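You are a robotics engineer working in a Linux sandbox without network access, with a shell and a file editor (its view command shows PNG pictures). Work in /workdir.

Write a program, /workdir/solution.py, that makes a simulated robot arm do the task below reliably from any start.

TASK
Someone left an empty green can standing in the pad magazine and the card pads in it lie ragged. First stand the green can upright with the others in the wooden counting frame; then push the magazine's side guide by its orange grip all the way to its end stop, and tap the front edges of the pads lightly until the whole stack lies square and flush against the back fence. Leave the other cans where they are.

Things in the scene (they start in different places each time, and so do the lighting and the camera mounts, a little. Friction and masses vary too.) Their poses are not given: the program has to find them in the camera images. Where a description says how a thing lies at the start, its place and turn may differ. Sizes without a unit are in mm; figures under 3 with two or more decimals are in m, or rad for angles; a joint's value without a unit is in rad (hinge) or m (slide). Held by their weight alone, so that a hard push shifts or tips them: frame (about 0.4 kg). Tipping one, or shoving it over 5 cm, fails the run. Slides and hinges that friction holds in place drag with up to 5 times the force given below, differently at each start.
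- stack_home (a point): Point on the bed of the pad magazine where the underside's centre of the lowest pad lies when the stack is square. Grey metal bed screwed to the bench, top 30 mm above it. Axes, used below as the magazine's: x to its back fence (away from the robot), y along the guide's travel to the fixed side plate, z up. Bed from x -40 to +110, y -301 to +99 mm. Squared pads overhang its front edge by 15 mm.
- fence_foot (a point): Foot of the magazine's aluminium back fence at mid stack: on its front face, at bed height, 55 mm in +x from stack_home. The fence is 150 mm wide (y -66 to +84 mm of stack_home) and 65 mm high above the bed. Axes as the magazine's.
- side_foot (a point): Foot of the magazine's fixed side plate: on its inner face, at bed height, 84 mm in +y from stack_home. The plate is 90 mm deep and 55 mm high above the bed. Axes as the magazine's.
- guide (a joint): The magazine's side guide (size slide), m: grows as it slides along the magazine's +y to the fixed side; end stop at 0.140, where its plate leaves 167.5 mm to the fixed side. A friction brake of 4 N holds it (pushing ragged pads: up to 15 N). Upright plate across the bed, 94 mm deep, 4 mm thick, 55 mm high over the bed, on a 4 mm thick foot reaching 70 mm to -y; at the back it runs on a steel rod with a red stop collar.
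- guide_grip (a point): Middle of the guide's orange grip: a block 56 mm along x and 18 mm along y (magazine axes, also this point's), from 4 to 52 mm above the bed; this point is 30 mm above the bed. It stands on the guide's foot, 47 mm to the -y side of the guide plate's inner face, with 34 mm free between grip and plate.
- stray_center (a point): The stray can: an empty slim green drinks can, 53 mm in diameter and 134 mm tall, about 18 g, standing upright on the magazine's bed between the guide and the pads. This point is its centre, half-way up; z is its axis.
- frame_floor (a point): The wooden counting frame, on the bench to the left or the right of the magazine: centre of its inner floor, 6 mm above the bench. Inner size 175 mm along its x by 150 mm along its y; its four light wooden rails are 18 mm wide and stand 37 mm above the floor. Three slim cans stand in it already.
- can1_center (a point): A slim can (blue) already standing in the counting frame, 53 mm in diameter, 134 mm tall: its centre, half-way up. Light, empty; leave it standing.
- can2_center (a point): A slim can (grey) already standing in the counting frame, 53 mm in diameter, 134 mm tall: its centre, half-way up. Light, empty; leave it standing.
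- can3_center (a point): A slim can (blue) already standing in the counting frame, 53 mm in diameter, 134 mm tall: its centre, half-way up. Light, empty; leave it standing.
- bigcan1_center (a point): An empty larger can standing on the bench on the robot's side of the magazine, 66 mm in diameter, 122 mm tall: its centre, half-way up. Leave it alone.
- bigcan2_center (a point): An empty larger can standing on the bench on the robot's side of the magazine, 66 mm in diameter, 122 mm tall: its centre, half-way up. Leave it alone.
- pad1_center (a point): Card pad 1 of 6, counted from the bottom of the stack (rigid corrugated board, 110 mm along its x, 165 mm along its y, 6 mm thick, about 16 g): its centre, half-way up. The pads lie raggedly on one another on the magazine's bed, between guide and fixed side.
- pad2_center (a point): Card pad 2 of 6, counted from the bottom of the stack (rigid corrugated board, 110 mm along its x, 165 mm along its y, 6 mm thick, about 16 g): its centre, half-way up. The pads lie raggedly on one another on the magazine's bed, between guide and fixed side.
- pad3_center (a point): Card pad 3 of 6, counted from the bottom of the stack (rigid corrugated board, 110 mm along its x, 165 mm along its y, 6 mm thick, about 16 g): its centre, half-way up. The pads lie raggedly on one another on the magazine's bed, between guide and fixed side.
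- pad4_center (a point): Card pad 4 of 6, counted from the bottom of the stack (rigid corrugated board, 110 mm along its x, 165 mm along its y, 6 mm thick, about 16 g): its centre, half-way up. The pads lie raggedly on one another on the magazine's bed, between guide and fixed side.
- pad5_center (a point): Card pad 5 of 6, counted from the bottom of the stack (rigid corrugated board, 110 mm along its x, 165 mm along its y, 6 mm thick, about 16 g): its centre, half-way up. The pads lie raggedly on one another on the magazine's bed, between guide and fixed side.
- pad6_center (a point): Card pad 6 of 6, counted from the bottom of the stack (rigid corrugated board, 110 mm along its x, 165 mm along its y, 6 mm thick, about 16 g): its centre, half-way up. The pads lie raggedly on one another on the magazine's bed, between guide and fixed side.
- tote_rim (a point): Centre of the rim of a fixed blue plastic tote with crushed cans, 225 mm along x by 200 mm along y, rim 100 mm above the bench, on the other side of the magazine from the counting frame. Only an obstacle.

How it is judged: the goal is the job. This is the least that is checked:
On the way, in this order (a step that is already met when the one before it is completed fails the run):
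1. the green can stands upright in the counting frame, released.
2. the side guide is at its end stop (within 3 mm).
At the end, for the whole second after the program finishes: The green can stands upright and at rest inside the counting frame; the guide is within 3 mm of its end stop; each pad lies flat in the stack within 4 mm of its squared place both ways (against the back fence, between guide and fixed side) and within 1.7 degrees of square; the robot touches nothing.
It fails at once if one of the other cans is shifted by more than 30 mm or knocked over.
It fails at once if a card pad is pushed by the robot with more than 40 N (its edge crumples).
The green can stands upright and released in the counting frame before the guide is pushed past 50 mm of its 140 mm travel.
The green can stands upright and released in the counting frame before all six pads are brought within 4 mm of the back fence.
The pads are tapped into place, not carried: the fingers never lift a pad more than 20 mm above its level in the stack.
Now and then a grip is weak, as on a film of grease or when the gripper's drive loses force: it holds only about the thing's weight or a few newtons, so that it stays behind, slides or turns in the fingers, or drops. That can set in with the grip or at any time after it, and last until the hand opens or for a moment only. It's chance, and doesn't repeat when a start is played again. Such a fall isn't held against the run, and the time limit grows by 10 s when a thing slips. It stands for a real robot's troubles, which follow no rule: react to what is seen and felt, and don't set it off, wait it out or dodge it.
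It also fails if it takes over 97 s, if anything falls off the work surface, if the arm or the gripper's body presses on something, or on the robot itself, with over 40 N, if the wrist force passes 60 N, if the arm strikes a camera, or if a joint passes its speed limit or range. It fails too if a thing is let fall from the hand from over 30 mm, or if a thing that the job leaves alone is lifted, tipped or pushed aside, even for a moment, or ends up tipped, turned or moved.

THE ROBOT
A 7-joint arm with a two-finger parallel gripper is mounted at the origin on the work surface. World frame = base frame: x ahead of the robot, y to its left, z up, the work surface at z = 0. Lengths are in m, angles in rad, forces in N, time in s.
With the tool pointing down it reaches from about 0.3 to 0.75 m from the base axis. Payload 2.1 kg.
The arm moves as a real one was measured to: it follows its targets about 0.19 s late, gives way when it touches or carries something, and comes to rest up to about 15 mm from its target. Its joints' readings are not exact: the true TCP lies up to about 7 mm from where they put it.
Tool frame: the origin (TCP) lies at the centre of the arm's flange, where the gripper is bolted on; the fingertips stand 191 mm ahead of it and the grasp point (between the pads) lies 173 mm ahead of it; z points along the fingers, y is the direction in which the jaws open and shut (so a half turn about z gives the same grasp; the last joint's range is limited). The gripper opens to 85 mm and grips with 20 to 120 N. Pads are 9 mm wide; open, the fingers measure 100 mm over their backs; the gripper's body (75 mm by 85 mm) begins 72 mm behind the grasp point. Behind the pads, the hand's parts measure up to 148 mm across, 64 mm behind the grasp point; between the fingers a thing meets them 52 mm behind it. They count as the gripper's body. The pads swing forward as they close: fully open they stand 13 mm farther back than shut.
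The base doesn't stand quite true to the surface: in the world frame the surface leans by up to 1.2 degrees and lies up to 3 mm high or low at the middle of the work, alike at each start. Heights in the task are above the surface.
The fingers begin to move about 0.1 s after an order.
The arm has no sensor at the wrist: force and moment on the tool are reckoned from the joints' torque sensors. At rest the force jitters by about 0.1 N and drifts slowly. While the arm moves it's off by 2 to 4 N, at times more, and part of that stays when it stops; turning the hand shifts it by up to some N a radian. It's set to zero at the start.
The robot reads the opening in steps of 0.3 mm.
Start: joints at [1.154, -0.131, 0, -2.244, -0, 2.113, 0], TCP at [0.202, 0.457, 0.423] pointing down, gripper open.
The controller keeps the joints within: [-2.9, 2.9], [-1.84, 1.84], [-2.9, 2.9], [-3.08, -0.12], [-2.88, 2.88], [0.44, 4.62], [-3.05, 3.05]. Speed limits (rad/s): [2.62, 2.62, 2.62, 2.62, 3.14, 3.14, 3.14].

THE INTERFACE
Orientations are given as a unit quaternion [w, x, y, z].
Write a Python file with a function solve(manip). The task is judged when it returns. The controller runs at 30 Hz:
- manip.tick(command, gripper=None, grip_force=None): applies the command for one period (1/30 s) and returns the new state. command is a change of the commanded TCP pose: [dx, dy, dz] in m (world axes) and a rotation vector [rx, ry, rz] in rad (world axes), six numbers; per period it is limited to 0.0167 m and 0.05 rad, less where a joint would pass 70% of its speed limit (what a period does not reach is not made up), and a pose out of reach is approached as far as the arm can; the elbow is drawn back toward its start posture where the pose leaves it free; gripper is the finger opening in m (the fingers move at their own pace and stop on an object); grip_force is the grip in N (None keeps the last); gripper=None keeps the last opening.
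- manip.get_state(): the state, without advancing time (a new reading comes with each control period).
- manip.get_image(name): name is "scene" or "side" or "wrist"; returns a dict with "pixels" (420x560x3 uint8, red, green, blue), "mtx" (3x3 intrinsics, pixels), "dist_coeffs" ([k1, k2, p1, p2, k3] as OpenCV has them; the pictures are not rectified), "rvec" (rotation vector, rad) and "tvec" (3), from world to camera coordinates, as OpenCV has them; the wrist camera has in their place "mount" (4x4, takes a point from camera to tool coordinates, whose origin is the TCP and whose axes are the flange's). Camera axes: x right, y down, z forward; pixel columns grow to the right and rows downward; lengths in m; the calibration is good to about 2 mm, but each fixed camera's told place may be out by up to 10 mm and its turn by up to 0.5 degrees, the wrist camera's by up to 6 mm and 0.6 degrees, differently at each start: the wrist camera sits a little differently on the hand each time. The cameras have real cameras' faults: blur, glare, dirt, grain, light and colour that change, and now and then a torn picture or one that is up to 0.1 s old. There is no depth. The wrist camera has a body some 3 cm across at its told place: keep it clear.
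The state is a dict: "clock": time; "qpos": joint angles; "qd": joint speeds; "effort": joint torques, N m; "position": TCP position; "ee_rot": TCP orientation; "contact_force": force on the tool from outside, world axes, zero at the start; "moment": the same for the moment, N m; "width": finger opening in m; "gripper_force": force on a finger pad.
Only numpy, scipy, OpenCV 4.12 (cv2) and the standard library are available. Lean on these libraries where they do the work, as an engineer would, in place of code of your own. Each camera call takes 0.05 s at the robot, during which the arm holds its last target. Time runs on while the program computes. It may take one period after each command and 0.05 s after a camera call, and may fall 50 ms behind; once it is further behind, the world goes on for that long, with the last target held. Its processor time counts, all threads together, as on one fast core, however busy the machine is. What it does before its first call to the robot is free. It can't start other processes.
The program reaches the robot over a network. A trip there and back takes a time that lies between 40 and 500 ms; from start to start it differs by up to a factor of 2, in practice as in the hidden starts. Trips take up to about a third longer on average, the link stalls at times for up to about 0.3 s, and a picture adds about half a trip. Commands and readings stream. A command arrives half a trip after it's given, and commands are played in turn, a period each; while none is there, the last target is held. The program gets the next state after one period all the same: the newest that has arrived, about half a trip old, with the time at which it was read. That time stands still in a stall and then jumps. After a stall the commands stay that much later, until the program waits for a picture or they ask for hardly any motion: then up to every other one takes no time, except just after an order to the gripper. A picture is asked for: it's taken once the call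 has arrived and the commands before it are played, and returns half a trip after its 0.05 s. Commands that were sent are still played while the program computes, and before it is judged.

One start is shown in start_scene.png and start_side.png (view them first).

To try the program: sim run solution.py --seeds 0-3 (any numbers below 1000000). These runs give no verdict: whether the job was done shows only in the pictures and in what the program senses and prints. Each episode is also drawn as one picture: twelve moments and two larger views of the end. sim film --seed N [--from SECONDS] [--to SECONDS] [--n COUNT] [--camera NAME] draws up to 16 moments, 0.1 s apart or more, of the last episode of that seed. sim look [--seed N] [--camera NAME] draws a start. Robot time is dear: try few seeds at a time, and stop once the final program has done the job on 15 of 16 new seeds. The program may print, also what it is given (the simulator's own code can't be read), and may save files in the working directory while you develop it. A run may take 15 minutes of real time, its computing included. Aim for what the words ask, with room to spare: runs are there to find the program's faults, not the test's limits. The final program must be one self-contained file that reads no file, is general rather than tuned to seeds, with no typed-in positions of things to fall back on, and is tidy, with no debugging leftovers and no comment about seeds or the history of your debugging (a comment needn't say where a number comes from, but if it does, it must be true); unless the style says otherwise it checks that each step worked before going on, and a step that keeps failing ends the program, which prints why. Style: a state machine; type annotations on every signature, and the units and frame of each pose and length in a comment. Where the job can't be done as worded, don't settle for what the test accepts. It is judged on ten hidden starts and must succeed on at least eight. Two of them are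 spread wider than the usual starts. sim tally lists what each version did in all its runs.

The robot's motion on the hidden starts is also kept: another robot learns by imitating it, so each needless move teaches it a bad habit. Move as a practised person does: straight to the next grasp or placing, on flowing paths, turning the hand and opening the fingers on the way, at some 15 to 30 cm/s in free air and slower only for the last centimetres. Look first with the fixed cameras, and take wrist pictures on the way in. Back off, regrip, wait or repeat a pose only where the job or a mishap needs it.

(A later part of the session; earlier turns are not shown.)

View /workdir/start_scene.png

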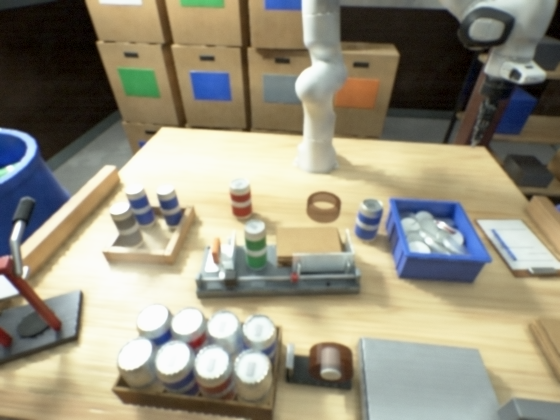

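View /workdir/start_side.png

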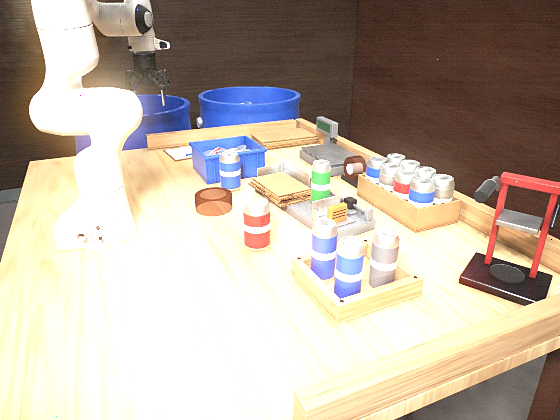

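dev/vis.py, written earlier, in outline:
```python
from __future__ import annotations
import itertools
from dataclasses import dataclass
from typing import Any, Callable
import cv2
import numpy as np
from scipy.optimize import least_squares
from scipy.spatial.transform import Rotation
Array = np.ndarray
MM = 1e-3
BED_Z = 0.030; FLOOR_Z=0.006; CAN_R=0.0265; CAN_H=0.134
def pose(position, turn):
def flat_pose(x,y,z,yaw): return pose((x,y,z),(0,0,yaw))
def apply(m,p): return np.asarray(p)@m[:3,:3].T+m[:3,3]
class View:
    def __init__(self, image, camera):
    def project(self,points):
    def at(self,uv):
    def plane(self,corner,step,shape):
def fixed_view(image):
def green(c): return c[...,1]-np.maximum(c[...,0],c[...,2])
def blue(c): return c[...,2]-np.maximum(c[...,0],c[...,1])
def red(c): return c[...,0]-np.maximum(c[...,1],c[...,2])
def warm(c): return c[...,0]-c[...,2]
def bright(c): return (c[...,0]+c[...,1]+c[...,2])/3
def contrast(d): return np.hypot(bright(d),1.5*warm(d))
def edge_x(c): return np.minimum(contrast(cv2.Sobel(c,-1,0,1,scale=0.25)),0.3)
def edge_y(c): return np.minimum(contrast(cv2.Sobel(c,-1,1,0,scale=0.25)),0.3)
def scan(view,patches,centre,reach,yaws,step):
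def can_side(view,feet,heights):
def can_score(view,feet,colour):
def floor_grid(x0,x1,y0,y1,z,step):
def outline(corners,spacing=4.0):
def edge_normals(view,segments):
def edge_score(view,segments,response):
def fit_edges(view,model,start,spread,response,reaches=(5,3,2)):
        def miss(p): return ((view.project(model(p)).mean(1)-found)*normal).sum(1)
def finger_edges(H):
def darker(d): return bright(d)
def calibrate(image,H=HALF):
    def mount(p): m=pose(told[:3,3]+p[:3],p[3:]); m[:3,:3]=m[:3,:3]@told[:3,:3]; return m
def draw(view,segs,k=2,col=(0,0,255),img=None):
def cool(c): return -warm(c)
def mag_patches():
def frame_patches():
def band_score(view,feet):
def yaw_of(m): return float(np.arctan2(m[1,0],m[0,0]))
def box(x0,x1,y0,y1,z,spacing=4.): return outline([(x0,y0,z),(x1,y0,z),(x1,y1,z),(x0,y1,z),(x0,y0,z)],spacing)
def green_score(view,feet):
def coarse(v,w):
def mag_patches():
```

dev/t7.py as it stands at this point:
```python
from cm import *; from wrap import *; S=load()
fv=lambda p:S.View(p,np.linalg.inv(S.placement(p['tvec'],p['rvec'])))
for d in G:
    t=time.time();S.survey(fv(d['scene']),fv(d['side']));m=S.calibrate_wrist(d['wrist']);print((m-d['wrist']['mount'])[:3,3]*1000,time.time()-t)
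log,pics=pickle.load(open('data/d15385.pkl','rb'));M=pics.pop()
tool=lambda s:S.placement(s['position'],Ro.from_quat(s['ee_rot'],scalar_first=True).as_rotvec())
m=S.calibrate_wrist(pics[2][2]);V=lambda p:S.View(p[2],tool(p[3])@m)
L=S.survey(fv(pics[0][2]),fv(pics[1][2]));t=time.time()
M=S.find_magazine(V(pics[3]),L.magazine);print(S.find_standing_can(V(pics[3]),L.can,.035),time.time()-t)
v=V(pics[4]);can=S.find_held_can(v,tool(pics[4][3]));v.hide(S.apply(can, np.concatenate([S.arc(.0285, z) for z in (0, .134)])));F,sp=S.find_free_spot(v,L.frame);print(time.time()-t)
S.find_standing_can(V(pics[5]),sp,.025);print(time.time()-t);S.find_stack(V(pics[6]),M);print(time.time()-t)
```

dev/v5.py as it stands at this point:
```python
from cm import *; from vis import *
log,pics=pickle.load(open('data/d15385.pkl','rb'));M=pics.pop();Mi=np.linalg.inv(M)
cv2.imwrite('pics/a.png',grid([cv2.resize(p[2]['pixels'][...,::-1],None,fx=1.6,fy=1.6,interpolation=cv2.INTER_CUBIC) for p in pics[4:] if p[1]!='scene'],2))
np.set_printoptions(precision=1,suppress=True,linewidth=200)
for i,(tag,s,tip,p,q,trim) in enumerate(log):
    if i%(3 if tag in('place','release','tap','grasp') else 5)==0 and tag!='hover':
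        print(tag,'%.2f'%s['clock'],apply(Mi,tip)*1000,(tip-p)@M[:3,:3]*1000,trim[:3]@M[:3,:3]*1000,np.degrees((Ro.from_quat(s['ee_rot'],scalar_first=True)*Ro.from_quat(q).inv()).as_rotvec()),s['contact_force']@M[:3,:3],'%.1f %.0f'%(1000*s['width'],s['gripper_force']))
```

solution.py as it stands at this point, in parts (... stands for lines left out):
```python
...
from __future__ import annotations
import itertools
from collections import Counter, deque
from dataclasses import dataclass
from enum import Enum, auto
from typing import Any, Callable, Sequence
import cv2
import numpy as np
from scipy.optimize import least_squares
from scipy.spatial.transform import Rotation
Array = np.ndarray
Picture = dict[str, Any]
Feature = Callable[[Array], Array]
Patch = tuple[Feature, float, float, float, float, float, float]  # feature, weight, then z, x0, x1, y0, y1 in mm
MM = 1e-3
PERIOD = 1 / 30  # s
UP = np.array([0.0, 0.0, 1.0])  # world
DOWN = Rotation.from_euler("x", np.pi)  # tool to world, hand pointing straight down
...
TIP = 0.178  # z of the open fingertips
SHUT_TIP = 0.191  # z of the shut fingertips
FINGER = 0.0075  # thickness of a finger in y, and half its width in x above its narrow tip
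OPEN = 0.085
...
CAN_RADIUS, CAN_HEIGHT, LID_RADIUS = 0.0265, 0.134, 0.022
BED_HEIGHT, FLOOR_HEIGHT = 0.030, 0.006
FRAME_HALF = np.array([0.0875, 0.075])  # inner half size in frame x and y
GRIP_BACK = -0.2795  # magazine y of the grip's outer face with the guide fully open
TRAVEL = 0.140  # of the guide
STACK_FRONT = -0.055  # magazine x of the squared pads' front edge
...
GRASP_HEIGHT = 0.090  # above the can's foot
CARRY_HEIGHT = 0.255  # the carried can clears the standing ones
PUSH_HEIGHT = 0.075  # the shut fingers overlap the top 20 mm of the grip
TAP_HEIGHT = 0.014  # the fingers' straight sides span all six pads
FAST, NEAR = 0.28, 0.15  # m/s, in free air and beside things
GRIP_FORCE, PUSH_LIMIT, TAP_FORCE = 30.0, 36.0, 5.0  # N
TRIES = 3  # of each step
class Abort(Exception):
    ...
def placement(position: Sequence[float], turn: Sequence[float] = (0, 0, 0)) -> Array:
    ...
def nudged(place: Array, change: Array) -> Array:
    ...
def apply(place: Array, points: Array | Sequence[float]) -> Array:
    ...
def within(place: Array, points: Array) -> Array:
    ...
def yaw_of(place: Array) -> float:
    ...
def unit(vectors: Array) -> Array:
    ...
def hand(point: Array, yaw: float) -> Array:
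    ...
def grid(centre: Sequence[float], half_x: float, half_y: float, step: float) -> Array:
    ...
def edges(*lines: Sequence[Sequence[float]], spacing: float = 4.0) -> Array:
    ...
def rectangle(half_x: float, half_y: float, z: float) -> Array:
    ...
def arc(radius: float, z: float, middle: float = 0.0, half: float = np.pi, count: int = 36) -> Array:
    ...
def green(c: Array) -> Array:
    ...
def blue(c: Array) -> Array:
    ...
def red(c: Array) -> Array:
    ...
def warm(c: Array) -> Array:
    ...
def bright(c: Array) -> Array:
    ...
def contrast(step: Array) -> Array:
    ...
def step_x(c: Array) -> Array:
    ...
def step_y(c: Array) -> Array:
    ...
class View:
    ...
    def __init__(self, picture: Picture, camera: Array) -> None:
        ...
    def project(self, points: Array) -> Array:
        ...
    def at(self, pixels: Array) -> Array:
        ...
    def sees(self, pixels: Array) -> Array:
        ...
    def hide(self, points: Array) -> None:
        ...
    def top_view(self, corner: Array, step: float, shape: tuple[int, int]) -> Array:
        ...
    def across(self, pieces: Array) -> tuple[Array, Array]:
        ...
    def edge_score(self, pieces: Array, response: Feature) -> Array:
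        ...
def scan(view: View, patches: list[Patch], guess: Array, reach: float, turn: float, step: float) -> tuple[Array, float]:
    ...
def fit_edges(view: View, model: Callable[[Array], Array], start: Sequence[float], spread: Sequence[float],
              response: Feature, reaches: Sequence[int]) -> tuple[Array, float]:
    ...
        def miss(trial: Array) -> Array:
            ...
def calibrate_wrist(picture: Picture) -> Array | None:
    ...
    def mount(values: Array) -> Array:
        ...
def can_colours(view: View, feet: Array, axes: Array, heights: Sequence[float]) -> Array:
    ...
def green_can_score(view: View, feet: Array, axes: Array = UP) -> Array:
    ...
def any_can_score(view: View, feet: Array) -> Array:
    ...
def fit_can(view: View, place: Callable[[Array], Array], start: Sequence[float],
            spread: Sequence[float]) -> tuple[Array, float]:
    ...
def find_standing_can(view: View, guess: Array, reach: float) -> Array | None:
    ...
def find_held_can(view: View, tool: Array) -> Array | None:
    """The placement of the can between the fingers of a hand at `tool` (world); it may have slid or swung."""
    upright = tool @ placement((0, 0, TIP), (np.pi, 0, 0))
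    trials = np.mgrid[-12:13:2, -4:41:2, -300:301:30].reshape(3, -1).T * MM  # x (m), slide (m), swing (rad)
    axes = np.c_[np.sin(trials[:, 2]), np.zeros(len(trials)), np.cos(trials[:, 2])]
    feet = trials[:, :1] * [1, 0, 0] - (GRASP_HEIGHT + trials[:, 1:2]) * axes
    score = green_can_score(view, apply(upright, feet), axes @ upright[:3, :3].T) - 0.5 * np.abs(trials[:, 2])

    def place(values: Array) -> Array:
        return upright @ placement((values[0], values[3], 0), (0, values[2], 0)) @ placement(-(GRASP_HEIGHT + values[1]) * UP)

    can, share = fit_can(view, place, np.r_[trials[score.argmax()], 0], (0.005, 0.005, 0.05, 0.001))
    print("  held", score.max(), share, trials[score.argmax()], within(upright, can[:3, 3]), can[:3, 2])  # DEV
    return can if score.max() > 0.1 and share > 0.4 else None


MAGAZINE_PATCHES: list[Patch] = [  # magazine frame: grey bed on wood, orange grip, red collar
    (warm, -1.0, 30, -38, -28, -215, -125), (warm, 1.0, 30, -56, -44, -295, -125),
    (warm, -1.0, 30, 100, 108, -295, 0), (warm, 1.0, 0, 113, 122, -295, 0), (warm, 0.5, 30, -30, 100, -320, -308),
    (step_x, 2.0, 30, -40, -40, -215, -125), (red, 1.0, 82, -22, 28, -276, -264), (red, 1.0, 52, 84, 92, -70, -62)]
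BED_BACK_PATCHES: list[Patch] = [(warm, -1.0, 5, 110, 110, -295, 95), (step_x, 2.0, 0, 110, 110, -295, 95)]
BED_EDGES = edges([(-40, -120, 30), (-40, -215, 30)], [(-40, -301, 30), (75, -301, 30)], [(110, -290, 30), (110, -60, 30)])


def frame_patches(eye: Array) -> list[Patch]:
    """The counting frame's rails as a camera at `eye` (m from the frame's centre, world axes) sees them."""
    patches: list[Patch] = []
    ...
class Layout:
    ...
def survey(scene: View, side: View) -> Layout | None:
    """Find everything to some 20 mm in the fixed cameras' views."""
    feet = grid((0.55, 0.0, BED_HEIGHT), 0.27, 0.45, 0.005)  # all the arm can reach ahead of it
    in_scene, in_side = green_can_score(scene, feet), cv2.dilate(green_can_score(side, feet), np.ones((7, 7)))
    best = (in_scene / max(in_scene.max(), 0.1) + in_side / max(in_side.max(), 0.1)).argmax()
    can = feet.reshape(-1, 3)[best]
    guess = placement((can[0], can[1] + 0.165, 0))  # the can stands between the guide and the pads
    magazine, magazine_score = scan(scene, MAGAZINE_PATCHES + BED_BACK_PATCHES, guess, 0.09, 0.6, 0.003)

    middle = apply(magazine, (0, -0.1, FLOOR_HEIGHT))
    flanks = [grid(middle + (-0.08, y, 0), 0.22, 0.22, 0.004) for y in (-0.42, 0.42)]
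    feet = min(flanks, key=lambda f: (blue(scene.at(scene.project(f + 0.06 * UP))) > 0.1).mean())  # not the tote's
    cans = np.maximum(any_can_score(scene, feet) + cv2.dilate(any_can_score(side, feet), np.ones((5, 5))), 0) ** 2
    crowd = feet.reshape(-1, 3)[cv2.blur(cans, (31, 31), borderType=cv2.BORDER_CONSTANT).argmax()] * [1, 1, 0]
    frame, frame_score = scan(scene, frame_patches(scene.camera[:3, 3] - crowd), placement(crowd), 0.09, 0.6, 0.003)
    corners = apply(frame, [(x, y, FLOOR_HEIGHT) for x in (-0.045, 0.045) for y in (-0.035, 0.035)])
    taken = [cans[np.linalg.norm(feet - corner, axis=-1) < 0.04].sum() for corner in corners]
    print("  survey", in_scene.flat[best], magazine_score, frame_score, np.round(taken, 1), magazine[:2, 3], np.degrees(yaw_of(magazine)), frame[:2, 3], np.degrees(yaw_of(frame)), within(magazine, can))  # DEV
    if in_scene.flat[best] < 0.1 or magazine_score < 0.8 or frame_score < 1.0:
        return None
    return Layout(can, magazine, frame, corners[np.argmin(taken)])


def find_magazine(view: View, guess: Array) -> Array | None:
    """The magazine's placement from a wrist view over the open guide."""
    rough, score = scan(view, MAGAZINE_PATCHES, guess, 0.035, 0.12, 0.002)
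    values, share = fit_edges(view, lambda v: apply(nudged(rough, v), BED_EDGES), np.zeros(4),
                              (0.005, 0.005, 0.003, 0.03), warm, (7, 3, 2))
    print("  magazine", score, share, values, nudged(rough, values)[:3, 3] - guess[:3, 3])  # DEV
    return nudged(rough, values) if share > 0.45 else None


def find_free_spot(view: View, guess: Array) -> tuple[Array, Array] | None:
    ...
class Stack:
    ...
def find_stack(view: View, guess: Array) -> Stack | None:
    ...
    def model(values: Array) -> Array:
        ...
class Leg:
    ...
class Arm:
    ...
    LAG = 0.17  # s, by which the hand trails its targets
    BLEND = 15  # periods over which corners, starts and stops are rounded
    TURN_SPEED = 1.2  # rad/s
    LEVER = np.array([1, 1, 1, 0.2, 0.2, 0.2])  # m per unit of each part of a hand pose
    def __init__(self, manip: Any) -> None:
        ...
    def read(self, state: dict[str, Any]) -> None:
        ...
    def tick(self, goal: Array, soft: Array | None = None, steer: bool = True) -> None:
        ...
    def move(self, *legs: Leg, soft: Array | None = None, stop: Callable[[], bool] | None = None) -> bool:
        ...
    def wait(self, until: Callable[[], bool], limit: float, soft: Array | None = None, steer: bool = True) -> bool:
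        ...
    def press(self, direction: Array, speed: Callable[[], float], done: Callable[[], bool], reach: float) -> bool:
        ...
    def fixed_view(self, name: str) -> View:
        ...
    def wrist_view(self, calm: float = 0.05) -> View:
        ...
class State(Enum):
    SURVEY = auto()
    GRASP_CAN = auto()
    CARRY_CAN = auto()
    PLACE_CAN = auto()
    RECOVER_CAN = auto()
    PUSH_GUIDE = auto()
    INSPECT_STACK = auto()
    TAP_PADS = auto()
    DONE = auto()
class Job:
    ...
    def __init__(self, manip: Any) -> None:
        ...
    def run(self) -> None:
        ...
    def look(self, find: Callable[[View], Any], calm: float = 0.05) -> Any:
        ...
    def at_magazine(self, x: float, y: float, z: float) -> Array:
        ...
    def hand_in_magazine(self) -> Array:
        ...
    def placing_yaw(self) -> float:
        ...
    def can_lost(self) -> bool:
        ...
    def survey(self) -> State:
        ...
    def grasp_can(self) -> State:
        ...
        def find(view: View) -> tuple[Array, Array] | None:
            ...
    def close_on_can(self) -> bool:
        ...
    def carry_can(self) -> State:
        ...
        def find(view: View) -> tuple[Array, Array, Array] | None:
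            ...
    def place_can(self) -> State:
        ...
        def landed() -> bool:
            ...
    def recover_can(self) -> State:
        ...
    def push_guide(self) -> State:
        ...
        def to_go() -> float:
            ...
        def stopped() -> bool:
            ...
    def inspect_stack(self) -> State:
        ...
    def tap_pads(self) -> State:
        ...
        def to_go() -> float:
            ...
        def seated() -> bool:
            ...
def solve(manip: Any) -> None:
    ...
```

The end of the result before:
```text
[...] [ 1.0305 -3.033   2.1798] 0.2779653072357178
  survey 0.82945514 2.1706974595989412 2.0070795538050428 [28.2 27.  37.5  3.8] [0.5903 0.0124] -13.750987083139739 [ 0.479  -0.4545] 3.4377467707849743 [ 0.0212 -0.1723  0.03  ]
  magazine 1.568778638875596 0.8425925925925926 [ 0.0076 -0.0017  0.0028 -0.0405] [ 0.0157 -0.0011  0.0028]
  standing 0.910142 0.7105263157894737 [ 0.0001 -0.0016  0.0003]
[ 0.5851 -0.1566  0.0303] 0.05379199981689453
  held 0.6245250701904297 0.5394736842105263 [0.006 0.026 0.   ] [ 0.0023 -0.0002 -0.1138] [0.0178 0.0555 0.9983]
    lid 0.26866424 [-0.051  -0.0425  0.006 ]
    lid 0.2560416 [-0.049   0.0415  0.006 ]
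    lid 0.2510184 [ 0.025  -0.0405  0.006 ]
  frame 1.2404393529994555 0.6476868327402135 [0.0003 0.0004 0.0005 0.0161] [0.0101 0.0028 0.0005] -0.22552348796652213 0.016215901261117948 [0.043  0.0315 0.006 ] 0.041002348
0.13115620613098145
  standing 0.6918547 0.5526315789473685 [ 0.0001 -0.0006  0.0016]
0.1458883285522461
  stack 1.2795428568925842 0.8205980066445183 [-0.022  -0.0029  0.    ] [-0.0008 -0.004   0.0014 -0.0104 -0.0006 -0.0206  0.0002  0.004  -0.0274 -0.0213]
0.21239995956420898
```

```bash
cd /workdir; python3 - <<'E'
s=open('solution.py').read()
s=s.replace('''    cans = np.maximum(any_can_score(scene, feet) + cv2.dilate(any_can_score(side, feet), np.ones((5, 5))), 0) ** 2
''','''    front, flank = any_can_score(scene, feet), cv2.dilate(any_can_score(side, feet), np.ones((5, 5)))
    cans = np.maximum(front + np.maximum(flank, 0), 0) ** 2  # from the side, one can often hides another
''')
s=s.replace('''    score = green_can_score(view, apply(upright, feet), axes @ upright[:3, :3].T) - 0.5 * np.abs(trials[:, 2])
''','''    lid = arc(LID_RADIUS, CAN_HEIGHT, count=16)
    lids = feet[:, None, None] + lid[..., :1] * np.cross([0, 1, 0], axes)[:, None, None] + lid * [0, 1, 0] + CAN_HEIGHT * axes[:, None, None]
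    score = (green_can_score(view, apply(upright, feet), axes @ upright[:3, :3].T)
             + 2 * view.edge_score(apply(upright, lids), contrast) - 0.5 * np.abs(trials[:, 2]) - 3 * np.abs(trials[:, 1]))
''').replace("-12:13:2, -4:41:2, -300:301:30","-12:13:1.5, -4:41:2, -240:241:20")
s=s.replace("BED_BACK_PATCHES: list[Patch] = [(warm, -1.0, 5, 110, 110, -295, 95), (step_x, 2.0, 0, 110, 110, -295, 95)]",
"""FROM_BEHIND: list[Patch] = [(warm, -1.0, 5, 110, 110, -295, 95), (step_x, 2.0, 0, 110, 110, -295, 95)]
FROM_ABOVE: list[Patch] = [(warm, 1.0, 30, 112, 116, -295, -60), (warm, -1.0, 30, 104, 108, -295, -60),
                           (warm, 1.0, 30, -47, -43, -290, -125), (warm, -1.0, 30, -38, -34, -290, -125),
                           (warm, 0.5, 30, -35, 75, -307, -303), (warm, -0.5, 30, -35, 75, -299, -295)]""").replace("BED_BACK_PATCHES","FROM_BEHIND").replace("scan(view, MAGAZINE_PATCHES, guess","scan(view, MAGAZINE_PATCHES + FROM_ABOVE, guess")
s=s.replace("    return can if score.max() > 0.1 and","    return can if score.max() > 0.1 and")
open('solution.py','w').write(s)
E
cat >> dev/t7.py <<'E'
from vis import draw
v=V(pics[4]);v.pixels=np.uint8(np.clip(np.exp(v.colours)-15,0,255))
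img=draw(v,S.apply(can,np.concatenate([S.arc(.022,.134)]+[S.arc(.0265,z)[::2] for z in (.111,.076,.059,.013)])),4)
cv2.imwrite('pics/a.png',img[700:1600,700:1700])
E
python3 dev/t7.py
```

View /workdir/pics/a.png

```text
  survey 0.82945514 2.1706974595989412 2.0070795538050428 [28.6 27.1 37.6  3.9] [0.5903 0.0124] -13.750987083139739 [ 0.479  -0.4545] 3.4377467707849743 [ 0.0212 -0.1723  0.03  ]
[-1.7526  0.6159  2.0382] 0.28360843658447266
  survey 0.6204313 1.7353631967931473 2.0661715713115743 [51.7 34.7 27.9  0.4] [ 0.589  -0.0211] -12.032113697747265 [ 0.4859 -0.4921] -8.594366926962323 [ 0.0194 -0.1584  0.03  ]
[-3.2872 -1.2221 -0.4544] 0.2600438594818115
  survey 0.38651478 1.4757258767297974 1.758001145742444 [15.8 29.3 16.6  0. ] [0.5249 0.1001] 13.7509870831398 [ 0.4693 -0.4407] -1.7188733853924392 [ 0.0058 -0.1663  0.03  ]
[-1.2065 -5.0892  1.0786] 0.2508976459503174
  survey 0.87190974 1.8776876057917953 2.0939886268162886 [40.6 37.1 23.9  0.2] [0.581 0.098] 3.180554681463517e-14 [ 0.5256 -0.3855] -6.8754935415698535 [ 0.009 -0.168  0.03 ]
[ 1.4744 -1.0343  2.8693] 0.2482128143310547
  survey 0.73599434 1.8304846622216706 1.59744973674799 [59.5 10.4 29.3  2.9] [0.4807 0.1128] -6.8754935415698535 [0.3448 0.3657] -8.594366926962323 [-0.0072 -0.1548  0.03  ]
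[ 4.4829 -0.1768 -1.0618] 0.260486364364624
  survey 0.90710115 1.7100804242139276 1.5326963454904645 [57.7 23.5 37.8  2.6] [0.5866 0.0033] -3.4377467707849108 [0.5153 0.31  ] -1.7188733853924392 [-0.0021 -0.1587  0.03  ]
[1.2403 0.0847 4.7753] 0.2545766830444336
  survey 0.804315 2.2069282114629067 2.0929719161830254 [39.9 37.  38.8  2.7] [0.6093 0.1066] -13.750987083139739 [ 0.493  -0.3979] -5.1566201561773815 [ 0.0002 -0.1663  0.03  ]
[ 2.396  -1.7745 -3.8929] 0.25017428398132324
  survey 1.1869761 2.53779432252089 1.9033692990243367 [42.9 32.  27.7  1.6] [0.5023 0.0762] -8.594366926962323 [ 0.4107 -0.4626] 5.156620156177446 [ 0.0127 -0.1661  0.03  ]
[ 1.0305 -3.033   2.1798] 0.2582240104675293
  survey 0.82945514 2.1706974595989412 2.0070795538050428 [28.6 27.1 37.6  3.9] [0.5903 0.0124] -13.750987083139739 [ 0.479  -0.4545] 3.4377467707849743 [ 0.0212 -0.1723  0.03  ]
  magazine 2.196073023814196 0.8425925925925926 [-0.0006 -0.0011  0.0028 -0.0003] [ 0.0157 -0.0011  0.0028]
  standing 0.910142 0.7105263157894737 [ 0.0001 -0.0016  0.0003]
[ 0.5851 -0.1566  0.0303] 0.052347660064697266
  held 0.9705756549835205 0.75 [0.0015 0.004  0.    ] [-0.0006 -0.0001 -0.0923] [-0.001   0.0338  0.9994]
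    lid 0.2697009 [-0.051  -0.0425  0.006 ]
    lid 0.25684035 [-0.047   0.0415  0.006 ]
    lid 0.25048387 [ 0.025  -0.0405  0.006 ]
  frame 1.2404393529994555 0.6462093862815884 [0.0002 0.0003 0.0005 0.0164] [0.0101 0.0027 0.0005] -0.20482908140346012 0.016215901261117948 [0.043  0.0315 0.006 ] 0.040575616
0.1813807487487793
  standing 0.6889731 0.5526315789473685 [ 0.0001 -0.0005  0.0015]
0.19718170166015625
  stack 1.2794282109310307 0.8073089700996677 [-0.022 -0.002  0.   ] [-0.0006 -0.0039  0.0013 -0.0113 -0.0005 -0.0207  0.0002  0.0045 -0.0265 -0.0226]
0.2707374095916748
```

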